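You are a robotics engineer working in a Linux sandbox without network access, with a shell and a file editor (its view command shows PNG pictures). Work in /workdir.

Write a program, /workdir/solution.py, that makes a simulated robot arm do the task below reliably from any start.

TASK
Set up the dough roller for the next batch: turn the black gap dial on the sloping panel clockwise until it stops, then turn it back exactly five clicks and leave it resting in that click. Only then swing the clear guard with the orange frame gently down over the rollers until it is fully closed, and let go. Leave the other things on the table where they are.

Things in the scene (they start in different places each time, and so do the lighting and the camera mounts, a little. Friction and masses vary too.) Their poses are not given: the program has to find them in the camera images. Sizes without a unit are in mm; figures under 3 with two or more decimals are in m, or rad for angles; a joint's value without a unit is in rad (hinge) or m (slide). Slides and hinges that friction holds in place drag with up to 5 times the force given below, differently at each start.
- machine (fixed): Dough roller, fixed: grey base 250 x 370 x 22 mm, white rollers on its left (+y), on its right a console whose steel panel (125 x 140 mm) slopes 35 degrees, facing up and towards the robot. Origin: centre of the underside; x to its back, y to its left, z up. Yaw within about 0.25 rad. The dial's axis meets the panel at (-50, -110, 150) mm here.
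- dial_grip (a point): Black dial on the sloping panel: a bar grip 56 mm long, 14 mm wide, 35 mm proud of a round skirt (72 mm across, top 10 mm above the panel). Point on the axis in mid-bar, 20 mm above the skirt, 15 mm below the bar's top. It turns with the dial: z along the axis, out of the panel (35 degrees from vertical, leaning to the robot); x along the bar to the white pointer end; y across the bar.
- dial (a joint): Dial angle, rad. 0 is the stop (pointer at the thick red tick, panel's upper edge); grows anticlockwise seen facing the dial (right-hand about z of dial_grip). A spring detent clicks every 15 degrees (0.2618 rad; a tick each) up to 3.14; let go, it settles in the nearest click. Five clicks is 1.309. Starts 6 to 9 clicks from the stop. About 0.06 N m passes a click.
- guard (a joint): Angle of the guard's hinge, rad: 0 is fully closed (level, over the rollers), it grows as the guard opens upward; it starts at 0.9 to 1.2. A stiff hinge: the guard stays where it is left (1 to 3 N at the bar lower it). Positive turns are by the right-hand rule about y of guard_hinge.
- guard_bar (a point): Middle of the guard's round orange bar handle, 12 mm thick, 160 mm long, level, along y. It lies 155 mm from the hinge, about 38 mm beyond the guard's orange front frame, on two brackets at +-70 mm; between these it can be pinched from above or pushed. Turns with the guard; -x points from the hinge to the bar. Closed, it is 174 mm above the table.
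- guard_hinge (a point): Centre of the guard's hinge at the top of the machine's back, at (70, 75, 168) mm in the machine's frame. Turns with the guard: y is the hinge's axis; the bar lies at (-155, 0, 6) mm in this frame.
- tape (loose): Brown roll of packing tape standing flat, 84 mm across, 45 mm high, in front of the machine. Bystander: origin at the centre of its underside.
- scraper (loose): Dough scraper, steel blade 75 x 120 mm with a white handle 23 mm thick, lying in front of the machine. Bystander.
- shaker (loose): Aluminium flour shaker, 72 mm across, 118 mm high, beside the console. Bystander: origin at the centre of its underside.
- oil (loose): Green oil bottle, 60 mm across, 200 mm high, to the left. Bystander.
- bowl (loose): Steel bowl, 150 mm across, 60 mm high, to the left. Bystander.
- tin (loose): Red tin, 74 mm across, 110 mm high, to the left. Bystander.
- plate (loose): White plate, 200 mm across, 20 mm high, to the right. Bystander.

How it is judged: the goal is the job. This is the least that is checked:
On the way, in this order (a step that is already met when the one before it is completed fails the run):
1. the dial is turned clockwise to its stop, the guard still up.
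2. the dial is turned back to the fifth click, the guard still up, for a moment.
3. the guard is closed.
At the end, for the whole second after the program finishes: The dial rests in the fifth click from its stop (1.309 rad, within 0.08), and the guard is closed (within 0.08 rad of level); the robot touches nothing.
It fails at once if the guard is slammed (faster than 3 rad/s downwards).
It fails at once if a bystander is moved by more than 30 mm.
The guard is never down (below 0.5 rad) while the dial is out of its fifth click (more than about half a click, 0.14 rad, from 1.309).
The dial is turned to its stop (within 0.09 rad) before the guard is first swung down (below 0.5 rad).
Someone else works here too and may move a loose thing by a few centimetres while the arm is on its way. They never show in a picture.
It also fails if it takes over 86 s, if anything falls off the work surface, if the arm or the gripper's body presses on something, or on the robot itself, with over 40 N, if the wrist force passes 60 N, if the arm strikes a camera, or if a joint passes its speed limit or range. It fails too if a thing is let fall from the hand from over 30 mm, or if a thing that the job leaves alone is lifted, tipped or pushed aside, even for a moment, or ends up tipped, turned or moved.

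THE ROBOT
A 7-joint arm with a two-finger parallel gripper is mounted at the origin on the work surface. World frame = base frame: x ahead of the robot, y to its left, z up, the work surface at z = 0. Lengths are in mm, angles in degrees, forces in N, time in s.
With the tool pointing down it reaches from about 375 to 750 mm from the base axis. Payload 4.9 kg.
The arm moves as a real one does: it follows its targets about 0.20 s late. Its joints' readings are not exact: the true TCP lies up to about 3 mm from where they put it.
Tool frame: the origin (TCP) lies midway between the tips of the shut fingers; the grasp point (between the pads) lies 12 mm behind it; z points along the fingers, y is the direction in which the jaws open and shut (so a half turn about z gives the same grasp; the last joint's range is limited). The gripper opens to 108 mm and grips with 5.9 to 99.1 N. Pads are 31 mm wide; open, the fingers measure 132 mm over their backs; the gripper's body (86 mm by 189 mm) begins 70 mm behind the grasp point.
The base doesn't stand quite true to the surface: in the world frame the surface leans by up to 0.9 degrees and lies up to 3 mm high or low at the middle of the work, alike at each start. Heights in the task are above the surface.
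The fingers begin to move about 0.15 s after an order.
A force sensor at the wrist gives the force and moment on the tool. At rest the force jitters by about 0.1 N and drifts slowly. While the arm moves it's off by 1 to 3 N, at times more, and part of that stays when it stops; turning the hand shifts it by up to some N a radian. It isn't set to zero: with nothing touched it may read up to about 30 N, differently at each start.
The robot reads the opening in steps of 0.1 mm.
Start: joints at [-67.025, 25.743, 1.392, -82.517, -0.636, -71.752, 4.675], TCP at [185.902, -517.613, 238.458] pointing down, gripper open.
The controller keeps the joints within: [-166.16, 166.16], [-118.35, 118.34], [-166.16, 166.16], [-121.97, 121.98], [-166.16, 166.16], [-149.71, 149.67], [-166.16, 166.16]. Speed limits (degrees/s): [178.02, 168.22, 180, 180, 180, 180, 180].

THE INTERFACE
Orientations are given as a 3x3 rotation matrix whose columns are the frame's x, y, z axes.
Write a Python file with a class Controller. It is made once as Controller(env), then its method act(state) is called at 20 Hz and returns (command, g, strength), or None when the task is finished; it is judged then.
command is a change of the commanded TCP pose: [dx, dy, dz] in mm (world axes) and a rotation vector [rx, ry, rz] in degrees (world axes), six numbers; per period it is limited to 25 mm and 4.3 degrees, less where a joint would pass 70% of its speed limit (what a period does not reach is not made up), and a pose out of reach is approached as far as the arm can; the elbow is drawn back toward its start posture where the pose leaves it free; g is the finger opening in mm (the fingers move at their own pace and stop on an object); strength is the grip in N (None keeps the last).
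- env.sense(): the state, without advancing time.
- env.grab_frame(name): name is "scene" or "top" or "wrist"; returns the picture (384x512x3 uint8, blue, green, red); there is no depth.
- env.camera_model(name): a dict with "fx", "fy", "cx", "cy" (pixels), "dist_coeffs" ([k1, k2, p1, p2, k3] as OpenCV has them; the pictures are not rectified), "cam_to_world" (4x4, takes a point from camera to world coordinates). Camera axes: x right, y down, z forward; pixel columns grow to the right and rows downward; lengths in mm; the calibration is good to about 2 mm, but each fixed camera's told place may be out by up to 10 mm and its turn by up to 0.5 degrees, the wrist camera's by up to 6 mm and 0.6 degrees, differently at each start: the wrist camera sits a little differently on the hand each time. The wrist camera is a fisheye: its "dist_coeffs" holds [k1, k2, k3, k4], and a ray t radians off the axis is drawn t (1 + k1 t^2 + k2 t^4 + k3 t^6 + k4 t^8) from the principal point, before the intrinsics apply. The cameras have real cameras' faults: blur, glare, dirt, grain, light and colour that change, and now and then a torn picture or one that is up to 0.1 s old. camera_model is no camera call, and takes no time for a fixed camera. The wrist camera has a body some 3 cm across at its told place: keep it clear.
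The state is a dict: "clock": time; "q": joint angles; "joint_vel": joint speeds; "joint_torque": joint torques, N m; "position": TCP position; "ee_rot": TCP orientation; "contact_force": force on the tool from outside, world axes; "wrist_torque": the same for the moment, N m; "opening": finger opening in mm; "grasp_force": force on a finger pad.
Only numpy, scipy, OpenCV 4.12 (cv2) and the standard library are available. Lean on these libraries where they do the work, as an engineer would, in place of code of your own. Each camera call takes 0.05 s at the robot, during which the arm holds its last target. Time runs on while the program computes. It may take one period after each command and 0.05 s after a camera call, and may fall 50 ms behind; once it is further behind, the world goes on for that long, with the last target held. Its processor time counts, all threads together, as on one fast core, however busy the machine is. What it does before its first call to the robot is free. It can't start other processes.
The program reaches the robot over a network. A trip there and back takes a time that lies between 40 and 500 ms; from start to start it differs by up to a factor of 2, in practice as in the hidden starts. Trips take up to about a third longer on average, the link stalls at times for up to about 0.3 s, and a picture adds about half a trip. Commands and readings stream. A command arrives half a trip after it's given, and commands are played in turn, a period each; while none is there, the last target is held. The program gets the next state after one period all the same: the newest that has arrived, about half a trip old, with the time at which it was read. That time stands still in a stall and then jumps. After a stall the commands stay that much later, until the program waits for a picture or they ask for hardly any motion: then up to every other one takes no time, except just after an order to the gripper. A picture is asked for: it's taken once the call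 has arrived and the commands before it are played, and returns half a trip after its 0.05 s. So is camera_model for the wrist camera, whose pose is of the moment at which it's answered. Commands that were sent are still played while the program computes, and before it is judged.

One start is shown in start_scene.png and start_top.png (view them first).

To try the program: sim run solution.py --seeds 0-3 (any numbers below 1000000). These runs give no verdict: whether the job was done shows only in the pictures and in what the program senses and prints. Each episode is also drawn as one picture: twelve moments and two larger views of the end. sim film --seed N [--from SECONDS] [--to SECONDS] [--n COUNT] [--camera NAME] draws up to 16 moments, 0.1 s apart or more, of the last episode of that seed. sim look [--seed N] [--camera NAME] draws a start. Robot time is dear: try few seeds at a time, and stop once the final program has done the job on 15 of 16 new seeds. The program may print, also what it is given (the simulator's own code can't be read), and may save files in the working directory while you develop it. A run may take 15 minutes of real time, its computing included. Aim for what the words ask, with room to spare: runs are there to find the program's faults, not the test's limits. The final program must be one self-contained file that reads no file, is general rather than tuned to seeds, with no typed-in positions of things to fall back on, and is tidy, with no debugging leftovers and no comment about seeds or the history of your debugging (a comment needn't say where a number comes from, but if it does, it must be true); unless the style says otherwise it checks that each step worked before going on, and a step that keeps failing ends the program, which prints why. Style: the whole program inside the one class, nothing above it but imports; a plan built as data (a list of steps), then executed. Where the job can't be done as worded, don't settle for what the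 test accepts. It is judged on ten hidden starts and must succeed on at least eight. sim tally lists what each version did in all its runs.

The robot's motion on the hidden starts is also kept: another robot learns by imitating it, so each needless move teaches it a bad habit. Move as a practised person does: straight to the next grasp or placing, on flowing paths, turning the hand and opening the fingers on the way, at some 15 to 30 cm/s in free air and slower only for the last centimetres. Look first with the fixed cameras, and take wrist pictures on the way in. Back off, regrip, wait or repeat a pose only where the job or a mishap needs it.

```bash
cd /workdir; ls -la; sim --help; nproc; python3 -V
```

View /workdir/start_scene.png

View /workdir/start_top.png

```text
total 412
drwxr-xr-x  3 agent agent   4096 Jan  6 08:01 .
drwxr-xr-x 23 root  root    4096 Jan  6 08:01 ..
drwxr-xr-x  2 agent agent   4096 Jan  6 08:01 pics
-rw-r--r--  1 agent agent 189730 Jan  1  1970 start_scene.png
-rw-r--r--  1 agent agent 216691 Jan  1  1970 start_top.png
usage: sim [-h] {run,look,film,tally} ...

positional arguments:
  {run,look,film,tally}

options:
  -h, --help            show this help message and exit
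4
Python 3.13.15
```

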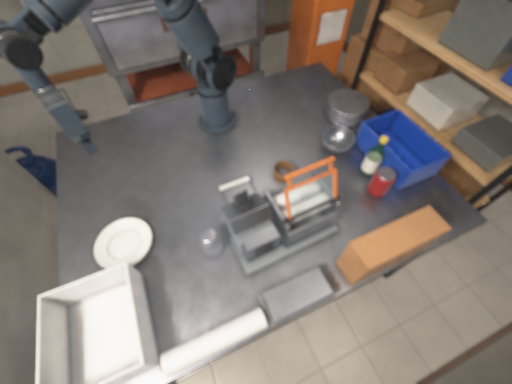

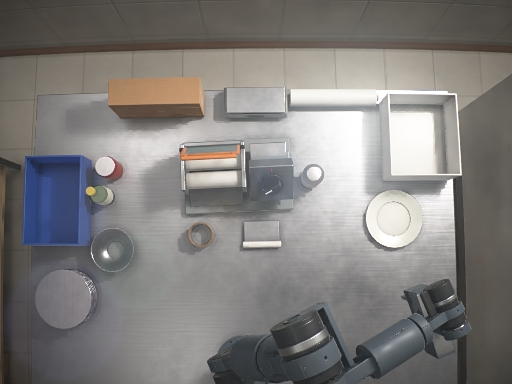

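```bash
cd /workdir; for c in run look film tally; do sim $c --help; done; ls pics; python3 -c "
import cv2,scipy,numpy;print(cv2.__version__,scipy.__version__,numpy.__version__)"; pip list 2>/dev/null
```

```bash
cd /workdir; python3 -c "
import cv2
a=cv2.imread('start_top.png')[120:270,160:340];b=cv2.imread('start_scene.png')[140:290,185:365]
cv2.imwrite('z.png',cv2.resize(cv2.hconcat([a,b]),None,fx=5,fy=5,interpolation=cv2.INTER_CUBIC))"
```

View /workdir/z.png

```text
usage: sim run [-h] [--seeds SEEDS] [--film] program

positional arguments:
  program

options:
  -h, --help     show this help message and exit
  --seeds SEEDS
  --film
usage: sim look [-h] [--seed SEED] [--camera CAMERA]

options:
  -h, --help       show this help message and exit
  --seed SEED
  --camera CAMERA
usage: sim film [-h] [--seed SEED] [--from START] [--to STOP] [--n N]
                [--camera CAMERA]

options:
  -h, --help       show this help message and exit
  --seed SEED
  --from START
  --to STOP
  --n N
  --camera CAMERA
usage: sim tally [-h] [program]

positional arguments:
  program

options:
  -h, --help  show this help message and exit
4.12.0 1.16.1 2.3.5
```

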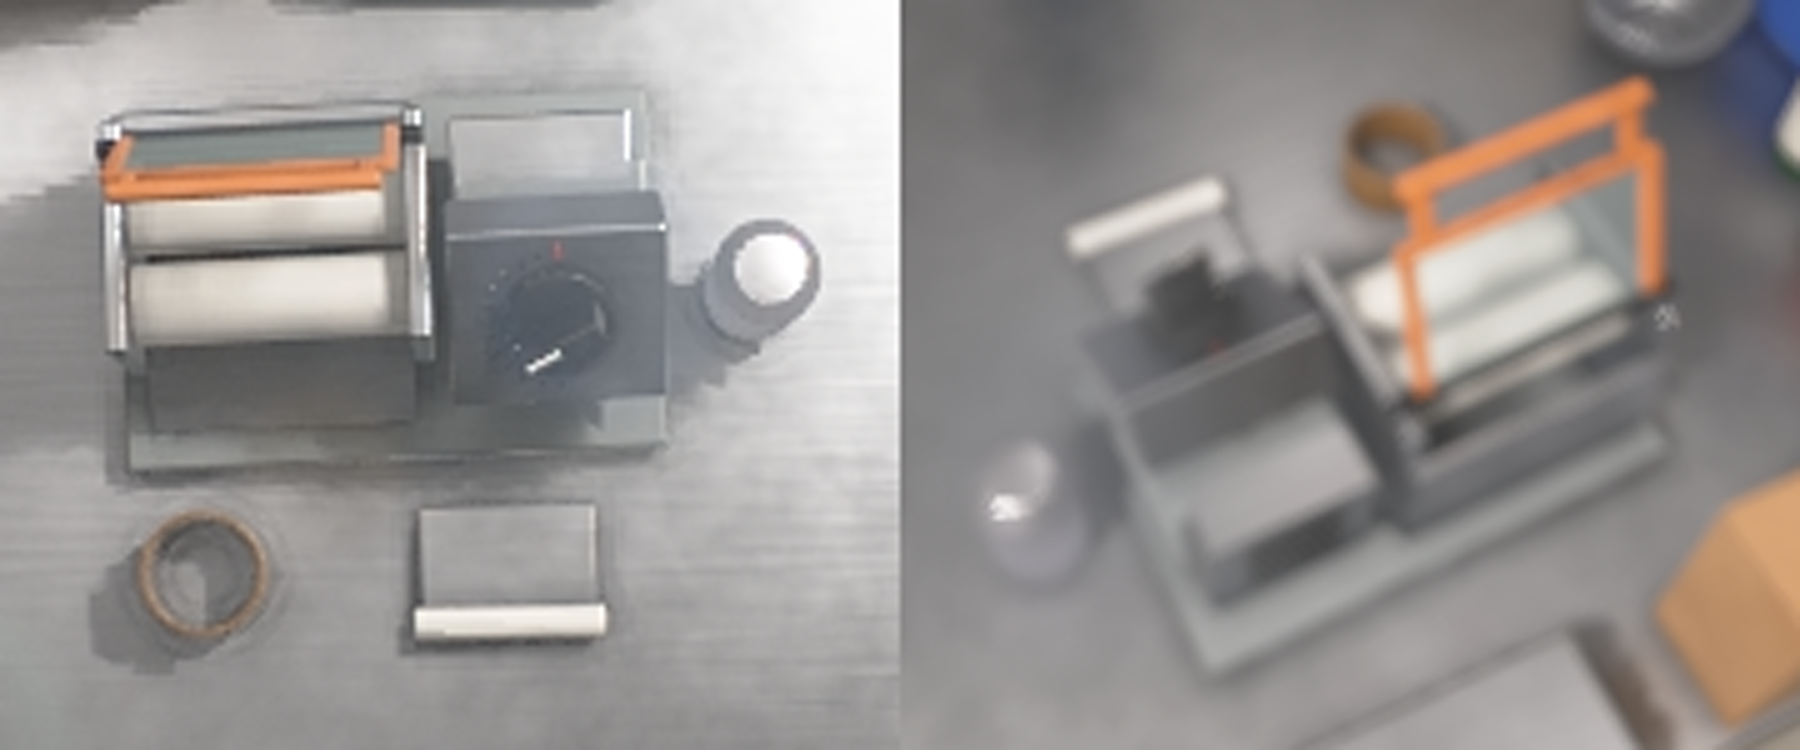

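```bash
cd /workdir; mkdir -p data; cat > probe0.py <<'E'
import numpy as np, cv2, pickle, time, os
class Controller:
    def __init__(s, env):
        s.env=env
        d={}
        d['state']=env.sense()
        for n in ('top','scene','wrist'):
            d[n]=env.grab_frame(n); d[n+'_m']=env.camera_model(n)
            print(n, d[n+'_m'], env.sense()['clock'])
        print(d['state'])
        k=len([f for f in os.listdir('data') if f.startswith('p0_')])
        pickle.dump(d,open('data/p0_%d_%d.pkl'%(k,os.getpid()),'wb'))
    def act(s,st): return None
E
time sim run probe0.py --seeds 0; ls data pics; sim look --seed 1; sim look --seed 1 --camera top; ls pics
```

```text
seed 0: ran (2.13 s)
  peaks (forces smoothed over 0.04 s; joint_speed as a share of its limit): {'wrist_N': 0.02, 'joint_speed': 0.0}
  printed:
    top {'fx': 541.2800000000001, 'fy': 541.2800000000001, 'cx': 250.3, 'cy': 196.78, 'dist_coeffs': array([-0.1741,  0.    ,  0.    ,  0.    ,  0.    ]), 'cam_to_world': array([[ 8.25582062e-03, -9.95976209e-01,  8.92369433e-02,
             3.97437367e+02],
           [-9.99921940e-01, -9.05948398e-03, -8.60466887e-03,
            -3.49299042e+01],
           [ 9.37848614e-03, -8.91589388e-02, -9.95973256e-01,
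             1.84867606e+03],
           [ 0.00000000e+00,  0.00000000e+00,  0.00000000e+00,
             1.00000000e+00]])} 0.1667
    scene {'fx': 264.21333333333337, 'fy': 264.21333333333337, 'cx': 255.5, 'cy': 191.5, 'dist_coeffs': array([-0.0033,  0.0014,  0.    ,  0.    ,  0.    ]), 'cam_to_world': array([[ 3.88468291e-01,  7.61120106e-01, -5.19411754e-01,
             1.04061425e+03],
           [ 9.21455775e-01, -3.22956521e-01,  2.15912805e-01,
            -2.60727859e+02],
           [-3.41183562e-03, -5.62490239e-01, -8.26796886e-01,
             9.11399476e+02],
           [ 0.00000000e+00,  0.00000000e+00,  0.00000000e+00,
             1.00000000e+00]])} 0.3917
    wrist {'fx': 170.4, 'fy': 170.48000000000002, 'cx': 255.5, 'cy': 191.5, 'dist_coeffs': array([-0.0129, -0.0052,  0.    ,  0.    ]), 'cam_to_world': array([[-9.41122485e-01, -3.28610909e-01, -7.93935725e-02,
             1.96901134e+02],
           [-3.38065730e-01,  9.14678287e-01,  2.21529218e-01,
            -5.89310876e+02],
           [-1.77340639e-04,  2.35326374e-01, -9.71916389e-01,
             4.27076588e+02],
           [ 0.00000000e+00,  0.00000000e+00,  0.00000000e+00,
             1.00000000e+00]])} 0.7667
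    {'clock': 0.0, 'q': array([-67.02513372,  25.7792509 ,   1.39512913, -82.5384203 ,
            -0.63335971, -71.75329379,   4.67561577]), 'joint_vel': array([-1.39183863e-01, -5.52371091e-02, -1.27241443e-01, -1.91246746e-04,
            7.07014222e-02,  2.21647960e-01,  1.92815102e-03]), 'joint_torque': array([ 3.14867019e-01, -4.01911265e+01, -1.94867694e+00,  1.47214856e+01,
           -8.35816000e-01, -3.57673724e-02,  3.12845511e-02]), 'position': array([ 185.84897785, -517.40273268,  237.97825926]), 'ee_rot': array([[ 3.37991472e-01, -9.41149099e-01, -3.70628508e-04],
           [-9.41148520e-01, -3.37991676e-01,  1.04412239e-03],
           [-1.10794419e-03, -4.08799106e-06, -9.99999386e-01]]), 'contact_force': array([  6.37594128,  12.37377345, -20.73367461]), 'wrist_torque': array([ 0.40725245, -0.02171984,  0.11094851]), 'grasp_force': 0.0, 'opening': 107.494}
1 run
data:
p0_0_909.pkl

pics:
picture: /workdir/pics/look_1.png
picture: /workdir/pics/look_2.png
look_1.png
look_2.png

real	0m5.234s
user	0m0.049s
sys	0m0.009s
```

```bash
cd /workdir; sim run probe0.py --seeds 1-7 | grep -E "seed|top|scene|wrist \{" | cut -c1-170; python3 -c "
import pickle,glob,cv2,numpy as np
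np.set_printoptions(precision=3,suppress=True)
fs=sorted(glob.glob('data/p0_*'));print(fs)
D=[pickle.load(open(f,'rb')) for f in fs]
cv2.imwrite('z.png',cv2.vconcat([cv2.hconcat([d['top'] for d in D[i:i+4]]) for i in (0,4)]+[cv2.hconcat([d['scene'] for d in D[i:i+4]]) for i in (0,4)]))
cv2.imwrite('z2.png',cv2.hconcat([d['wrist'] for d in D[:3]]))
for d in D:
  s=d['state'];T=np.eye(4);T[:3,:3]=s['ee_rot'];T[:3,3]=s['position'];print(np.linalg.inv(T)@d['wrist_m']['cam_to_world'], d['top_m']['cam_to_world'][:3,3],d['scene_m']['cam_to_world'][:3,3])
"
```

View /workdir/z.png

View /workdir/z2.png

```text
seed 1: ran (2.23 s)
    top {'fx': 541.2800000000001, 'fy': 541.2800000000001, 'cx': 250.3, 'cy': 196.78, 'dist_coeffs': array([-0.1741,  0.    ,  0.    ,  0.    ,  0.    ]), 'cam_to_world':
    scene {'fx': 264.21333333333337, 'fy': 264.21333333333337, 'cx': 255.5, 'cy': 191.5, 'dist_coeffs': array([-0.0033,  0.0014,  0.    ,  0.    ,  0.    ]), 'cam_to_worl
    wrist {'fx': 170.4, 'fy': 170.48000000000002, 'cx': 255.5, 'cy': 191.5, 'dist_coeffs': array([-0.0129, -0.0052,  0.    ,  0.    ]), 'cam_to_world': array([[-9.4112251
seed 2: ran (2.23 s)
    top {'fx': 541.2800000000001, 'fy': 541.2800000000001, 'cx': 250.3, 'cy': 196.78, 'dist_coeffs': array([-0.1741,  0.    ,  0.    ,  0.    ,  0.    ]), 'cam_to_world':
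    scene {'fx': 264.21333333333337, 'fy': 264.21333333333337, 'cx': 255.5, 'cy': 191.5, 'dist_coeffs': array([-0.0033,  0.0014,  0.    ,  0.    ,  0.    ]), 'cam_to_worl
    wrist {'fx': 170.4, 'fy': 170.48000000000002, 'cx': 255.5, 'cy': 191.5, 'dist_coeffs': array([-0.0129, -0.0052,  0.    ,  0.    ]), 'cam_to_world': array([[-9.4112251
seed 3: ran (2.47 s)
    top {'fx': 541.2800000000001, 'fy': 541.2800000000001, 'cx': 250.3, 'cy': 196.78, 'dist_coeffs': array([-0.1741,  0.    ,  0.    ,  0.    ,  0.    ]), 'cam_to_world':
    scene {'fx': 264.21333333333337, 'fy': 264.21333333333337, 'cx': 255.5, 'cy': 191.5, 'dist_coeffs': array([-0.0033,  0.0014,  0.    ,  0.    ,  0.    ]), 'cam_to_worl
    wrist {'fx': 170.4, 'fy': 170.48000000000002, 'cx': 255.5, 'cy': 191.5, 'dist_coeffs': array([-0.0129, -0.0052,  0.    ,  0.    ]), 'cam_to_world': array([[-9.4112250
seed 4: ran (2.38 s)
    top {'fx': 541.2800000000001, 'fy': 541.2800000000001, 'cx': 250.3, 'cy': 196.78, 'dist_coeffs': array([-0.1741,  0.    ,  0.    ,  0.    ,  0.    ]), 'cam_to_world':
    scene {'fx': 264.21333333333337, 'fy': 264.21333333333337, 'cx': 255.5, 'cy': 191.5, 'dist_coeffs': array([-0.0033,  0.0014,  0.    ,  0.    ,  0.    ]), 'cam_to_worl
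    wrist {'fx': 170.4, 'fy': 170.48000000000002, 'cx': 255.5, 'cy': 191.5, 'dist_coeffs': array([-0.0129, -0.0052,  0.    ,  0.    ]), 'cam_to_world': array([[-9.4112249
seed 5: ran (2.33 s)
    top {'fx': 541.2800000000001, 'fy': 541.2800000000001, 'cx': 250.3, 'cy': 196.78, 'dist_coeffs': array([-0.1741,  0.    ,  0.    ,  0.    ,  0.    ]), 'cam_to_world':
    scene {'fx': 264.21333333333337, 'fy': 264.21333333333337, 'cx': 255.5, 'cy': 191.5, 'dist_coeffs': array([-0.0033,  0.0014,  0.    ,  0.    ,  0.    ]), 'cam_to_worl
    wrist {'fx': 170.4, 'fy': 170.48000000000002, 'cx': 255.5, 'cy': 191.5, 'dist_coeffs': array([-0.0129, -0.0052,  0.    ,  0.    ]), 'cam_to_world': array([[-9.4112249
seed 6: ran (2.68 s)
    top {'fx': 541.2800000000001, 'fy': 541.2800000000001, 'cx': 250.3, 'cy': 196.78, 'dist_coeffs': array([-0.1741,  0.    ,  0.    ,  0.    ,  0.    ]), 'cam_to_world':
    scene {'fx': 264.21333333333337, 'fy': 264.21333333333337, 'cx': 255.5, 'cy': 191.5, 'dist_coeffs': array([-0.0033,  0.0014,  0.    ,  0.    ,  0.    ]), 'cam_to_worl
    wrist {'fx': 170.4, 'fy': 170.48000000000002, 'cx': 255.5, 'cy': 191.5, 'dist_coeffs': array([-0.0129, -0.0052,  0.    ,  0.    ]), 'cam_to_world': array([[-9.4112250
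seed 7: ran (2.2 s)
    top {'fx': 541.2800000000001, 'fy': 541.2800000000001, 'cx': 250.3, 'cy': 196.78, 'dist_coeffs': array([-0.1741,  0.    ,  0.    ,  0.    ,  0.    ]), 'cam_to_world':
    scene {'fx': 264.21333333333337, 'fy': 264.21333333333337, 'cx': 255.5, 'cy': 191.5, 'dist_coeffs': array([-0.0033,  0.0014,  0.    ,  0.    ,  0.    ]), 'cam_to_worl
    wrist {'fx': 170.4, 'fy': 170.48000000000002, 'cx': 255.5, 'cy': 191.5, 'dist_coeffs': array([-0.0129, -0.0052,  0.    ,  0.    ]), 'cam_to_world': array([[-9.4112250
['data/p0_0_909.pkl', 'data/p0_1_1199.pkl', 'data/p0_2_1201.pkl', 'data/p0_3_1200.pkl', 'data/p0_4_1203.pkl', 'data/p0_5_1819.pkl', 'data/p0_6_1825.pkl', 'data/p0_7_1822.pkl']
[[   0.      -0.972   -0.234   71.202]
 [   1.       0.      -0.      13.902]
 [   0.      -0.234    0.972 -189.177]
 [   0.       0.       0.       1.   ]] [ 397.437  -34.93  1848.676] [1040.614 -260.728  911.399]
[[   0.      -0.972   -0.234   71.202]
 [   1.       0.      -0.      13.903]
 [   0.      -0.234    0.972 -189.179]
 [   0.       0.       0.       1.   ]] [ 391.769  -12.947 1827.199] [1026.482 -238.844  907.852]
[[   0.      -0.972   -0.234   71.2  ]
 [   1.       0.      -0.      13.901]
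 [   0.      -0.234    0.972 -189.177]
 [   0.       0.       0.       1.   ]] [ 409.363  -42.493 1849.451] [1053.193 -241.24   900.409]
[[   0.      -0.972   -0.234   71.202]
 [   1.       0.      -0.      13.905]
 [   0.      -0.234    0.972 -189.178]
 [   0.       0.       0.       1.   ]] [ 421.678  -46.425 1865.187] [1030.13  -230.655  902.684]
[[   0.      -0.972   -0.234   71.2  ]
 [   1.       0.      -0.      13.913]
 [   0.      -0.234    0.972 -189.18 ]
 [   0.       0.       0.       1.   ]] [ 393.116  -43.463 1833.2  ] [1011.817 -231.358  901.789]
[[   0.      -0.972   -0.234   71.204]
 [   1.       0.      -0.      13.911]
 [   0.      -0.234    0.972 -189.181]
 [   0.       0.       0.       1.   ]] [ 397.803  -34.905 1858.283] [1054.676 -237.061  906.035]
[[   0.      -0.972   -0.234   71.203]
 [   1.       0.      -0.      13.898]
 [   0.      -0.234    0.972 -189.178]
 [   0.       0.       0.       1.   ]] [ 375.662  -35.766 1836.988] [1014.601 -251.235  884.088]
[[   0.      -0.972   -0.234   71.201]
 [   1.       0.      -0.      13.9  ]
 [   0.      -0.234    0.972 -189.175]
 [   0.       0.       0.       1.   ]] [ 387.729  -29.297 1827.846] [1043.627 -229.359  915.483]
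```

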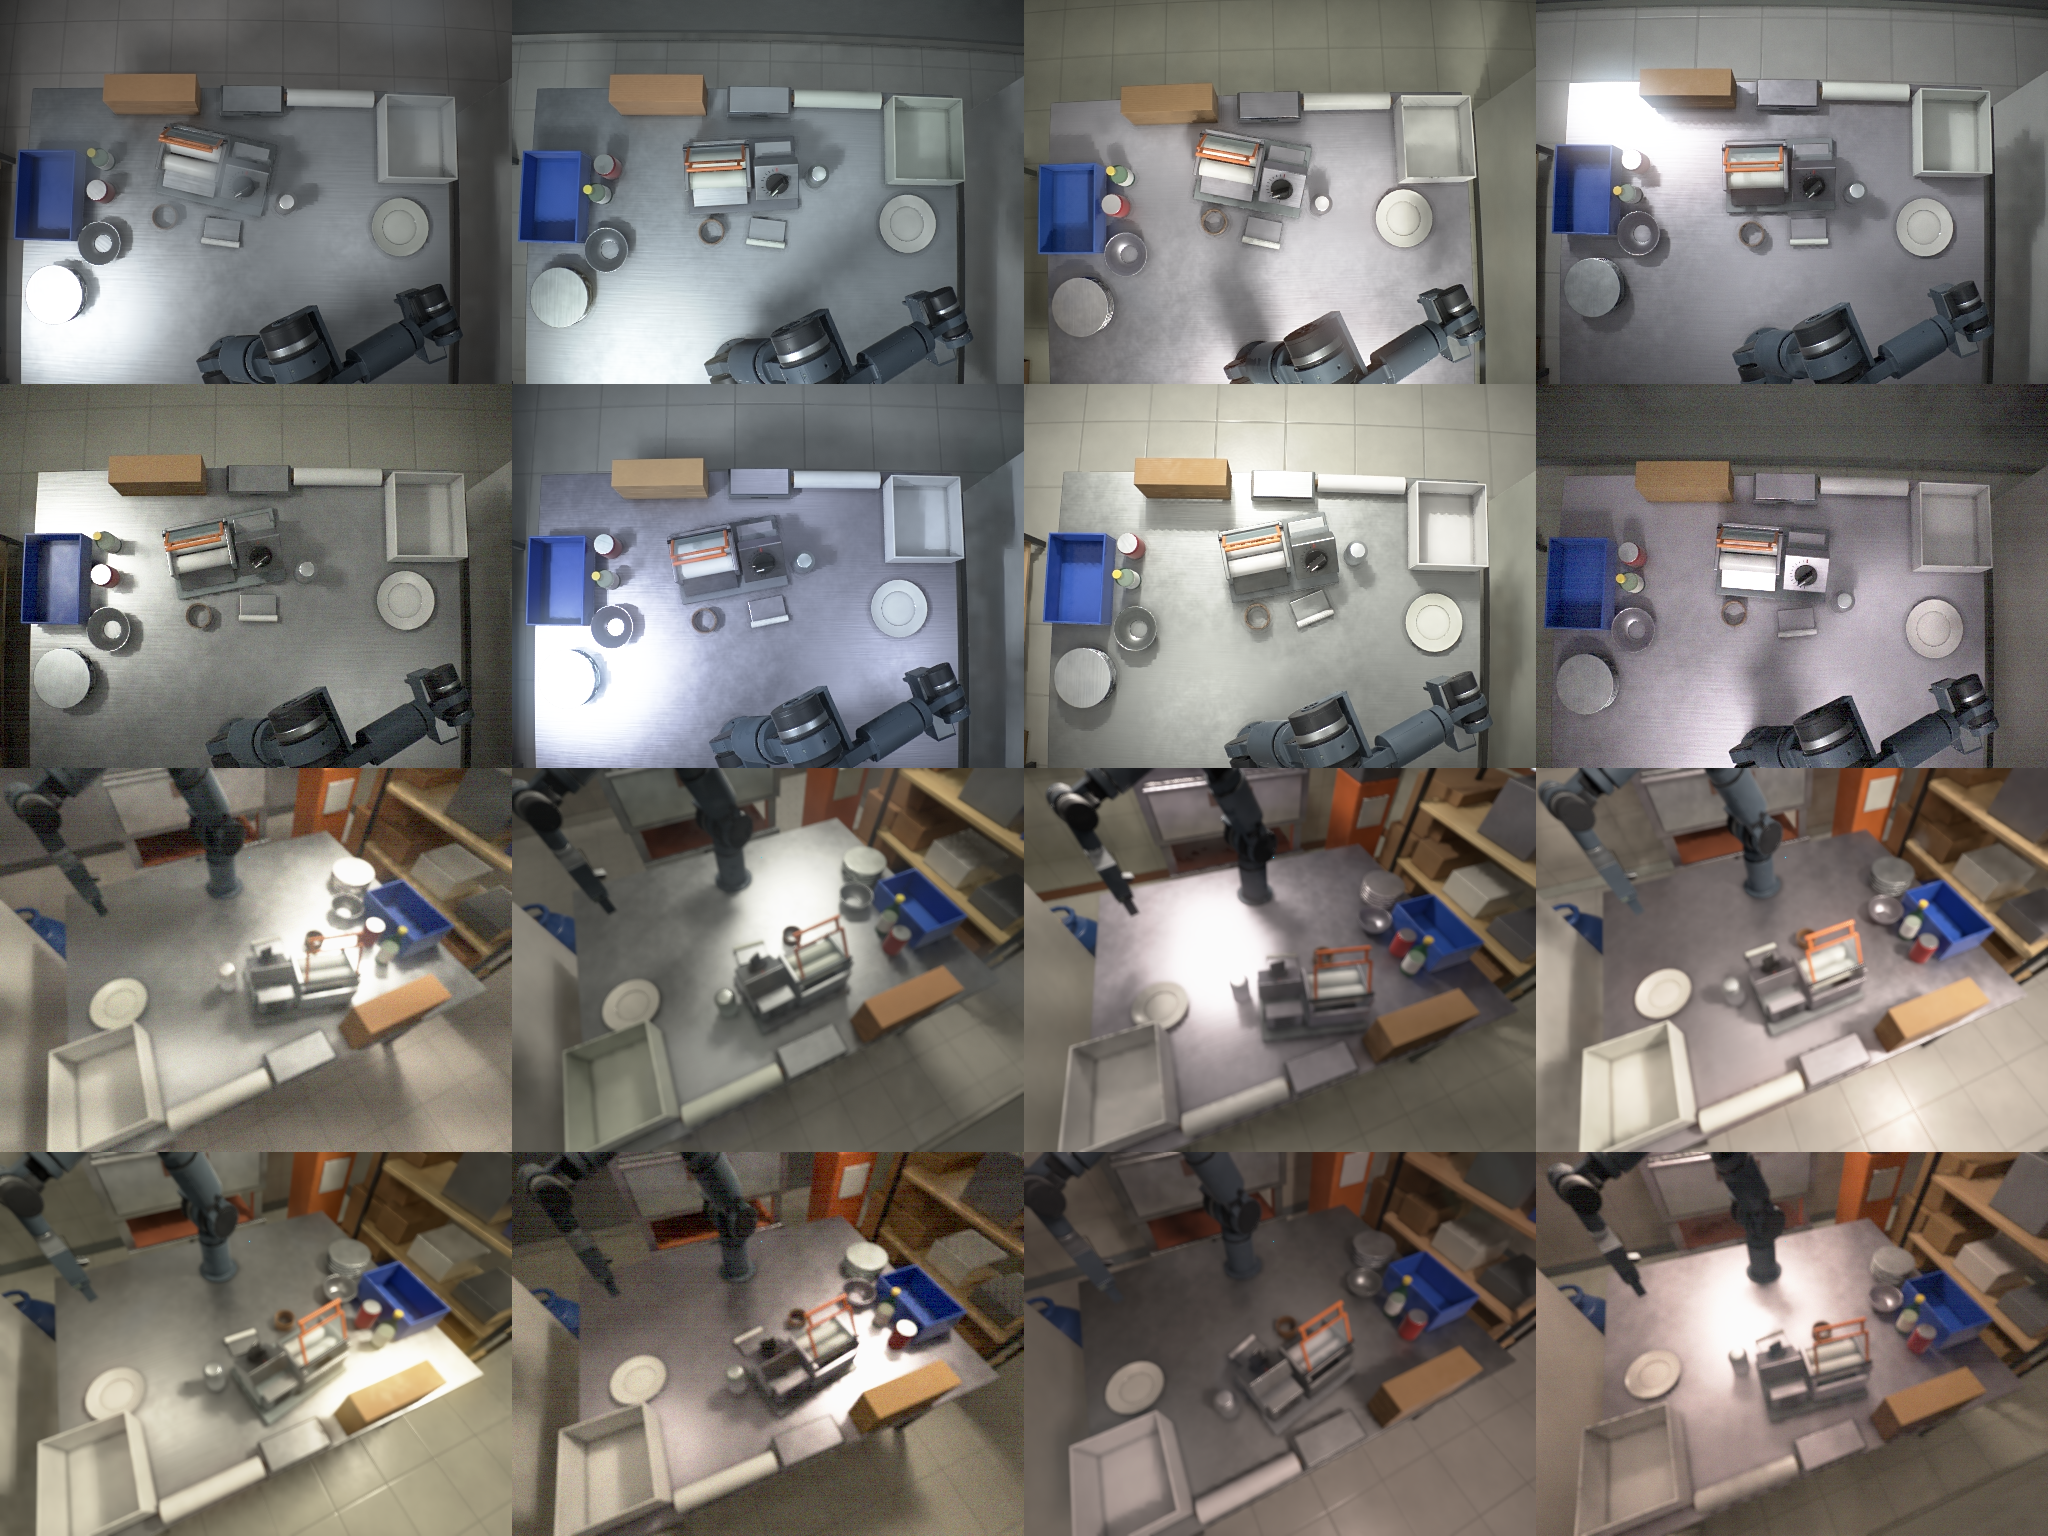

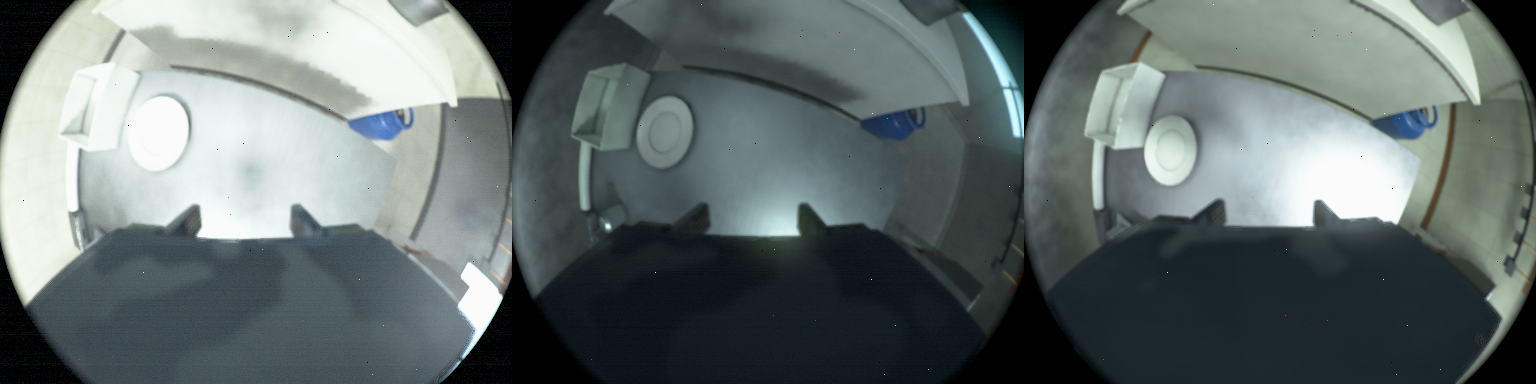

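```bash
cd /workdir; cat > t1.py <<'E'
import pickle,glob,cv2,numpy as np,time
from scipy import ndimage,optimize
from scipy.spatial.transform import Rotation as Ro
np.set_printoptions(precision=3,suppress=True)
D=[pickle.load(open(f,'rb')) for f in sorted(glob.glob('data/p0_*'))]
def orange(im):
    f=cv2.GaussianBlur(im.astype(np.float32),(0,0),0.7)
    b,g,r=cv2.split(f)
    return np.clip(np.minimum((r-g),(g-b)*4+10)/(r+25),0,1)
rows=[]
for n,sl in (('top',np.s_[110:240,140:320]),('scene',np.s_[130:260,210:390])):
  for i in (0,4):
    rows.append(cv2.hconcat([d[n][sl] for d in D[i:i+4]]))
    rows.append(cv2.hconcat([cv2.cvtColor((orange(d[n])[sl]*500).clip(0,255).astype(np.uint8),8) for d in D[i:i+4]]))
cv2.imwrite('z.png',cv2.resize(cv2.vconcat(rows[:4]),None,fx=2.8,fy=2.8,interpolation=cv2.INTER_CUBIC))
cv2.imwrite('z2.png',cv2.resize(cv2.vconcat(rows[4:]),None,fx=2.8,fy=2.8,interpolation=cv2.INTER_CUBIC))
E
python3 t1.py
```

View /workdir/z.png

View /workdir/z2.png

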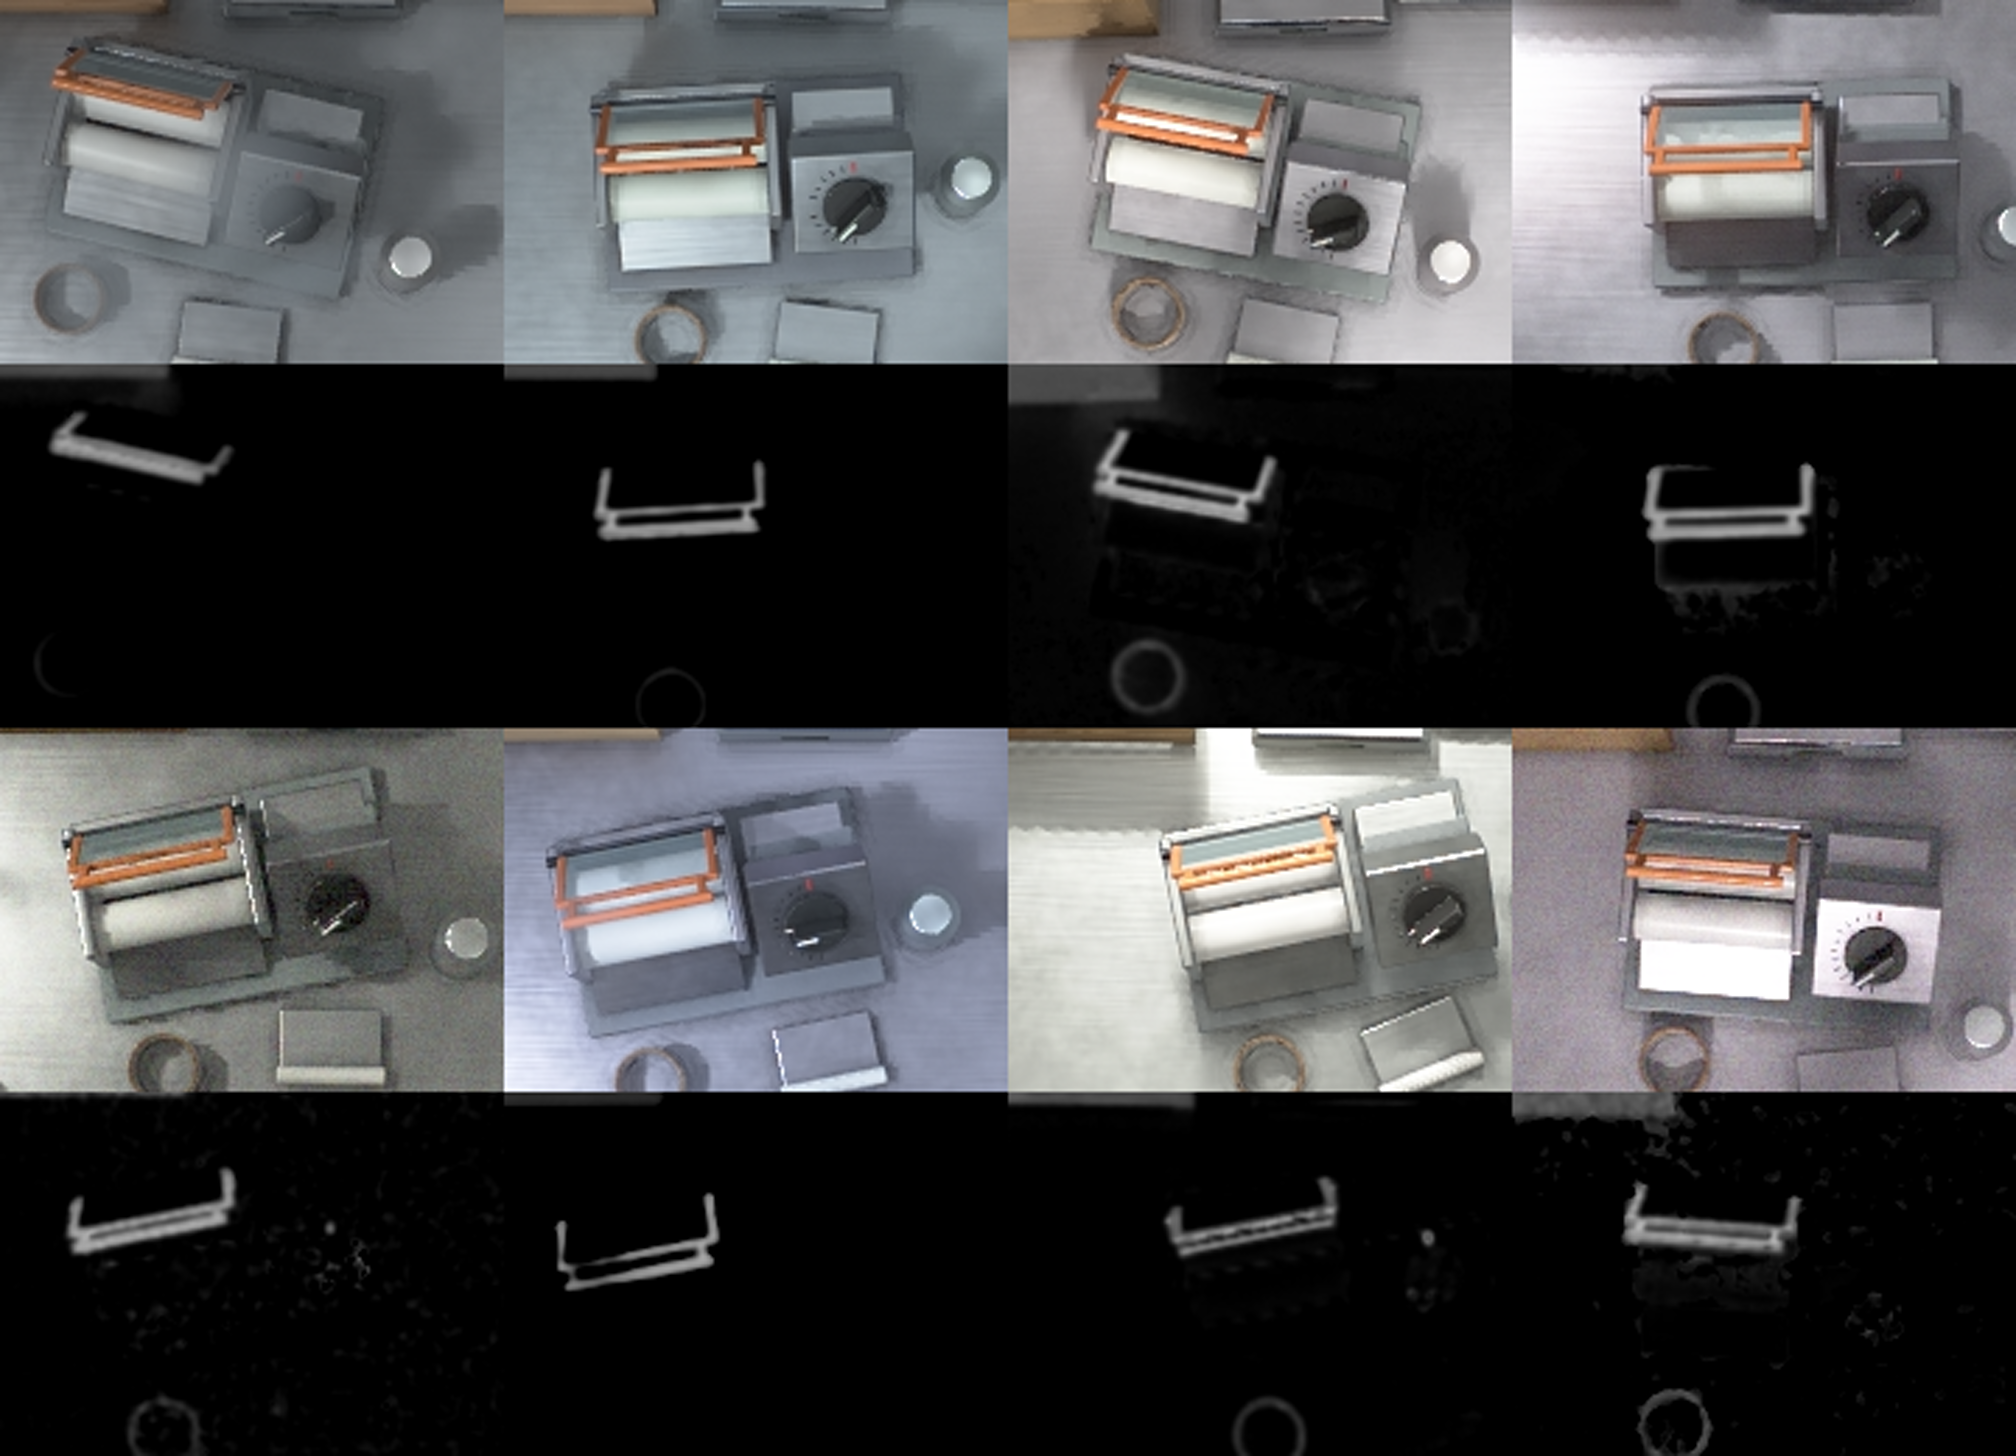

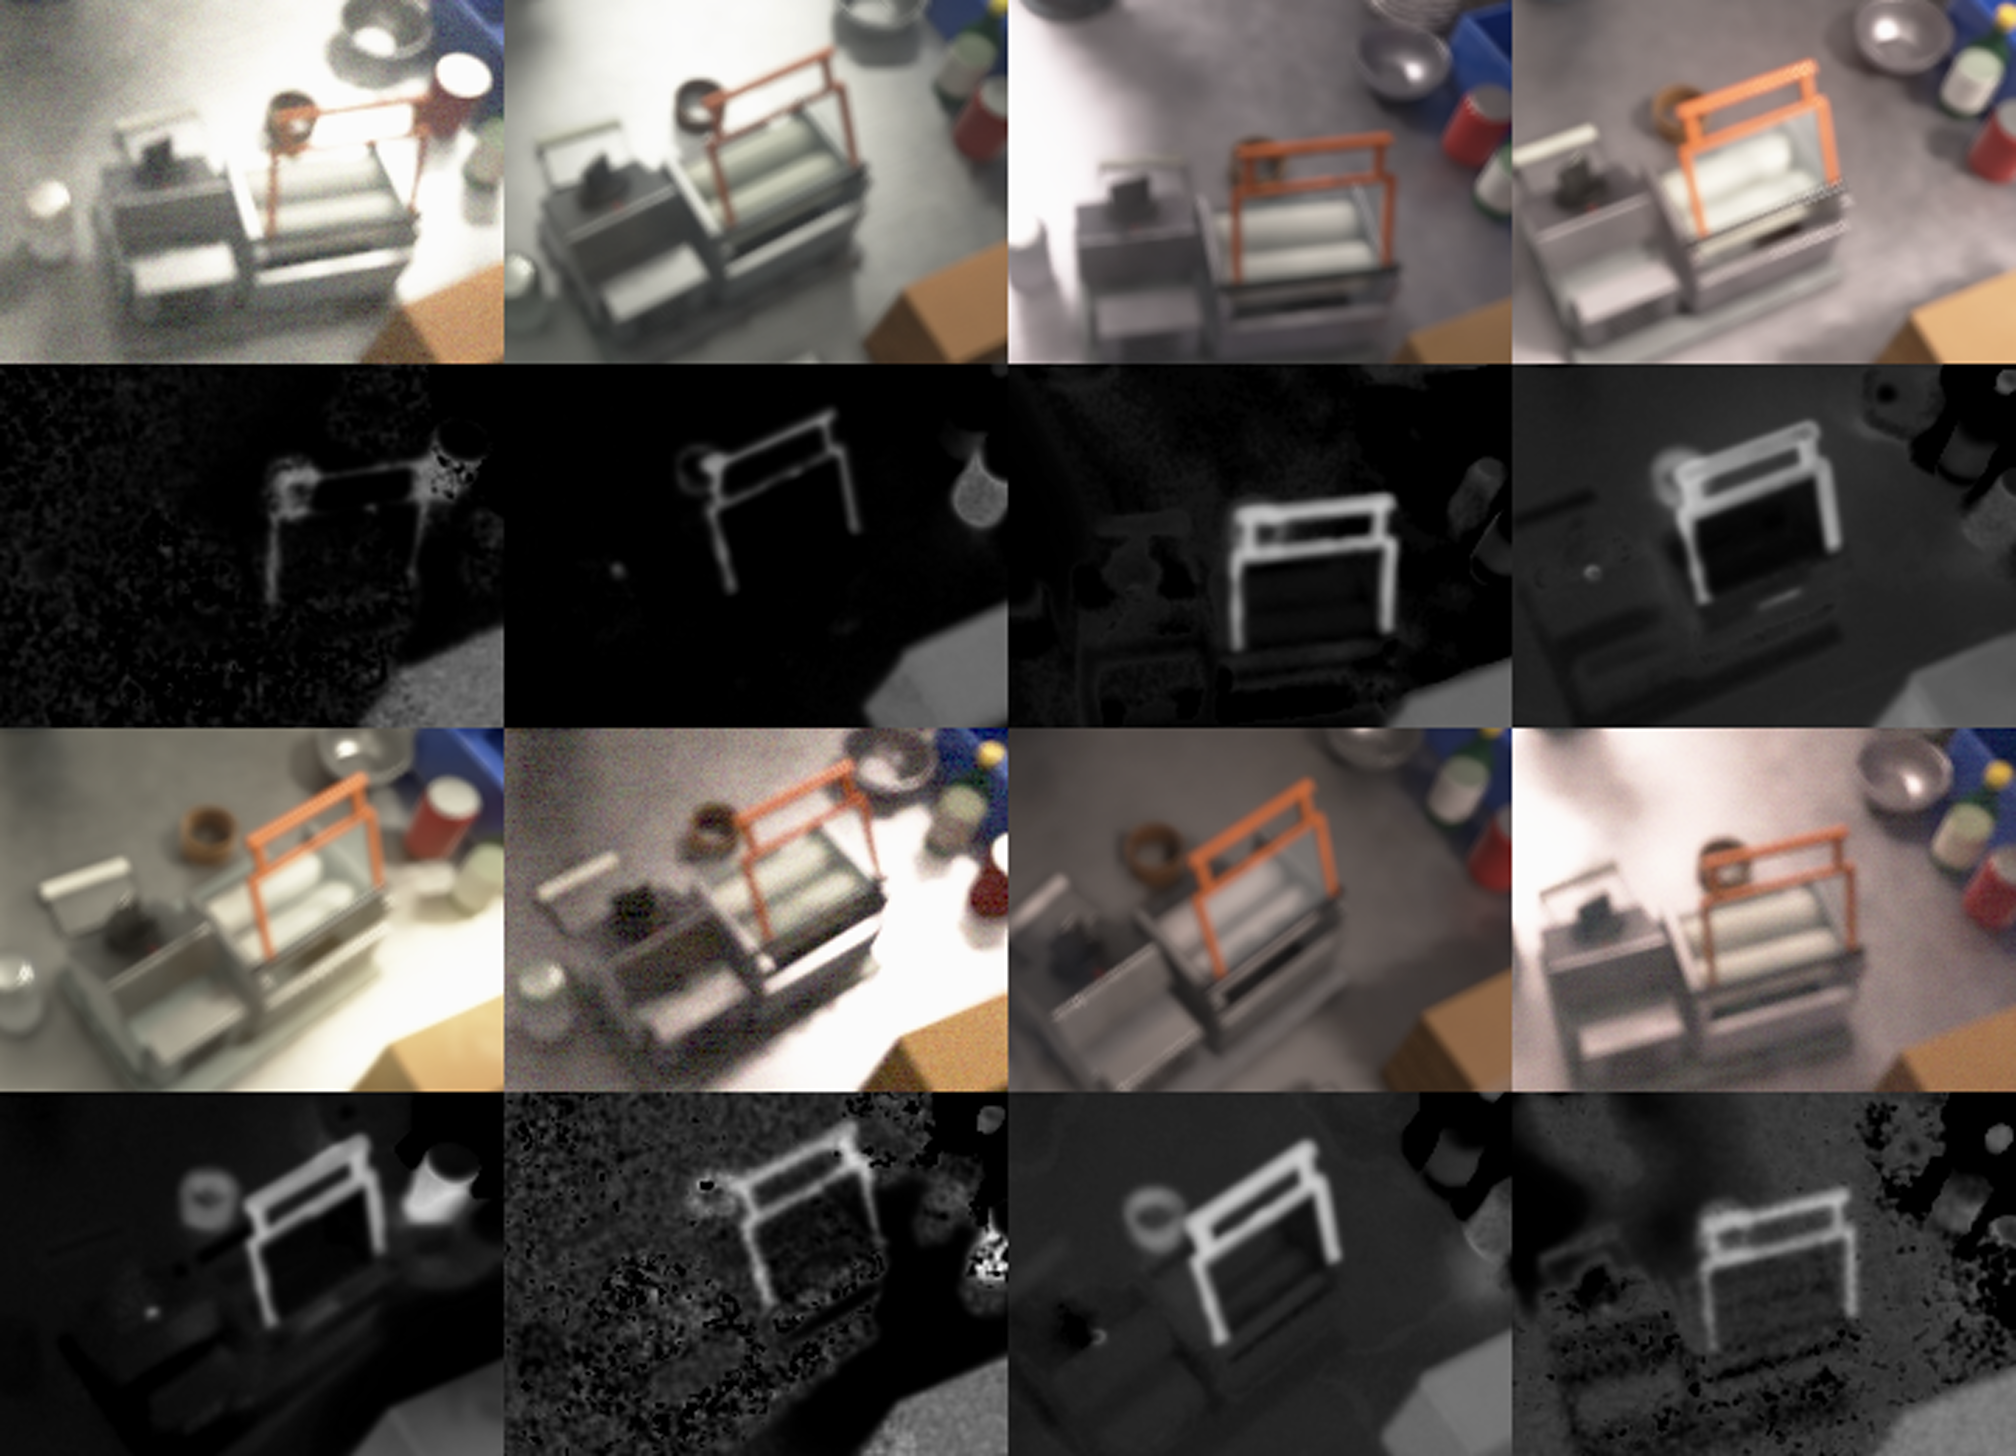

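```bash
cd /workdir; cat > vis0.py <<'E'
import pickle,glob,cv2,numpy as np,time
from scipy import ndimage,optimize
from scipy.spatial.transform import Rotation as Ro
np.set_printoptions(precision=3,suppress=True,linewidth=160)
def rz(a): return Ro.from_rotvec([0,0,a]).as_matrix()
def ry(a): return Ro.from_rotvec([0,a,0]).as_matrix()
def orange(im):
    f=cv2.GaussianBlur(im.astype(np.float32),(0,0),0.7)
    b,g,r=cv2.split(f)
    o=np.clip((r-g)/(r+25),-0.1,1)
    return cv2.morphologyEx(o,cv2.MORPH_TOPHAT,np.ones((11,11),np.uint8))
def proj(m,P):
    T=m['cam_to_world'];c=(P-T[:3,3])@T[:3,:3];xy=c[...,:2]/c[...,2:];r2=(xy**2).sum(-1,keepdims=True);k=m['dist_coeffs']
    return xy*(1+k[0]*r2+k[1]*r2*r2)*[m['fx'],m['fy']]+[m['cx'],m['cy']], c[...,2]
def segs(p,dm=(117,83,10,2)):
    f,w,h,z=dm
    S=np.array([[[-155,-76,6],[-155,76,6]],[[-f,-w,z],[-f,w,z]],[[-f,-w,z],[-h,-w,z]],[[-f,w,z],[-h,w,z]],[[-f,70,z],[-155,70,6]],[[-f,-70,z],[-155,-70,6]]],float)
    return (S@ry(p[3]).T+[70,75,168])@rz(p[2]).T+[p[0],p[1],0]
RAD=np.array([6,4.5,4.5,4.5,4,4])
def draw(m,S,px,off=0,blur=1.):
    uv,z=proj(m,S);uv=uv+off;a=uv[:,0];d=uv[:,1]-a
    q=px[:,None]-a;t=((q*d).sum(-1)/(d*d).sum(-1)).clip(0,1);ds=np.linalg.norm(q-t[...,None]*d,axis=-1)
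    return (1/(1+np.exp(((ds-RAD*m['fx']/z.mean(1))*1.7/blur).clip(-30,30)))).max(1)
def fit(d,dm=(117,83,10,2),free=False):
    O={n:orange(d[n]) for n in('top','scene')};m=d['top_m'];best=(-1,)
    for yaw in np.arange(-.3,.31,.1):
      for g in (.9,1.05,1.2):
        S=segs([600,0,yaw,g]);c=np.round(proj(m,S)[0].mean((0,1))).astype(int)
        px=np.mgrid[-24:25,-42:43][::-1].reshape(2,-1).T+c
        t=draw(m,S,px).reshape(49,85).astype(np.float32)
        r=cv2.matchTemplate(O['top'],t-t.mean(),cv2.TM_CCORR)/np.linalg.norm(t-t.mean());_,v,_,l=cv2.minMaxLoc(r)
        if v>best[0]: best=(v,yaw,g,np.array(l)+[42,24]-c)
    v,yaw,g,sh=best
    p=optimize.least_squares(lambda q:proj(m,segs([*q,yaw,g]))[0].mean((0,1))-proj(m,segs([600,0,yaw,g]))[0].mean((0,1))-sh,[600,0]).x
    p=np.r_[p,yaw,g]
    # scene offset
    ms=d['scene_m'];S=segs(p);c=np.round(proj(ms,S)[0].mean((0,1))).astype(int)
    px=np.mgrid[-40:41,-42:43][::-1].reshape(2,-1).T+c;t=draw(ms,S,px).reshape(81,85).astype(np.float32)
    r=cv2.matchTemplate(O['scene'][c[1]-55:c[1]+56,c[0]-57:c[0]+58],t,cv2.TM_CCOEFF_NORMED);l=np.array(cv2.minMaxLoc(r)[3])-15.
    PX={}
    for n,o in (('top',0),('scene',l)):
        uv=proj(d[n+'_m'],S)[0].reshape(-1,2)+o;lo=uv.min(0).astype(int)-7;hi=uv.max(0).astype(int)+8
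        PX[n]=np.mgrid[lo[0]:hi[0],lo[1]:hi[1]].reshape(2,-1).T
    cc={}
    def res(x):
        S=segs(x[:4],x[8:] if free else dm);R=[]
        for n,o in (('top',x[4:6]),('scene',x[6:8])):
            a=draw(d[n+'_m'],S,PX[n],o,0.9 if n=='top' else 1.3);b=O[n][PX[n][:,1],PX[n][:,0]]
            a=a-a.mean();b=b-b.mean();a/=np.linalg.norm(a);b=b/np.linalg.norm(b);cc[n]=a@b;R.append((a-b)*30)
        return np.r_[R[0],R[1],x[4:6]/3,x[6:8]/2.2]
    x=optimize.least_squares(res,np.r_[p,0,0,l,dm if free else []],x_scale=np.r_[3,3,.02,.02,1,1,1,1,[2]*4 if free else []],max_nfev=15).x
    return x,cc
if __name__=='__main__':
  D=[pickle.load(open(f,'rb')) for f in sorted(glob.glob('data/p0_*'))]
  for d in D:
    t=time.time();print(*fit(d,free=True),time.time()-t)
E
OMP_NUM_THREADS=1 python3 vis0.py
```

```text
[654.805  65.83   -0.232   1.176  -2.357   0.67    1.267  -2.96  113.721  83.95   -1.048   6.436] {'top': np.float64(0.9701268597074499), 'scene': np.float64(0.6066119824072198)} 0.5344786643981934
[641.05   14.965   0.067   0.932  -1.842   1.784  -1.698   3.908 111.185  83.94   13.069   5.518] {'top': np.float64(0.965557057091016), 'scene': np.float64(0.8989174853440901)} 0.49465250968933105
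[656.308  19.45   -0.221   0.999   0.872   0.356  -1.193   0.215 114.058  83.798  11.946   9.377] {'top': np.float64(0.9626546028203786), 'scene': np.float64(0.9565939303230482)} 0.527878999710083
[619.927 -24.963   0.042   0.944   3.073   0.557  -0.288   0.562 115.954  84.51   12.657   5.765] {'top': np.float64(0.9493527497051015), 'scene': np.float64(0.8973859812705685)} 0.5667266845703125
[650.246  66.604   0.194   1.034   0.116  -2.026  -0.6    -1.757 114.427  84.598  14.76    4.537] {'top': np.float64(0.9759026214280825), 'scene': np.float64(0.93582385482668)} 0.47619009017944336
[628.119  56.974   0.183   0.929   0.666  -0.06   -0.995   1.309 113.687  84.029   9.644   6.856] {'top': np.float64(0.9687205122620409), 'scene': np.float64(0.8469927426182893)} 0.5455529689788818
[650.049 -35.439   0.221   1.085   1.825  -1.031   0.212  -0.07  115.164  84.816  12.857   5.181] {'top': np.float64(0.9463185400594262), 'scene': np.float64(0.9480333873904492)} 0.50577712059021
[641.564  -6.672  -0.061   1.03    2.281  -0.769  -0.753   0.429 112.586  84.67   12.174   4.442] {'top': np.float64(0.9284502807098477), 'scene': np.float64(0.9264538086883737)} 0.5247886180877686
```

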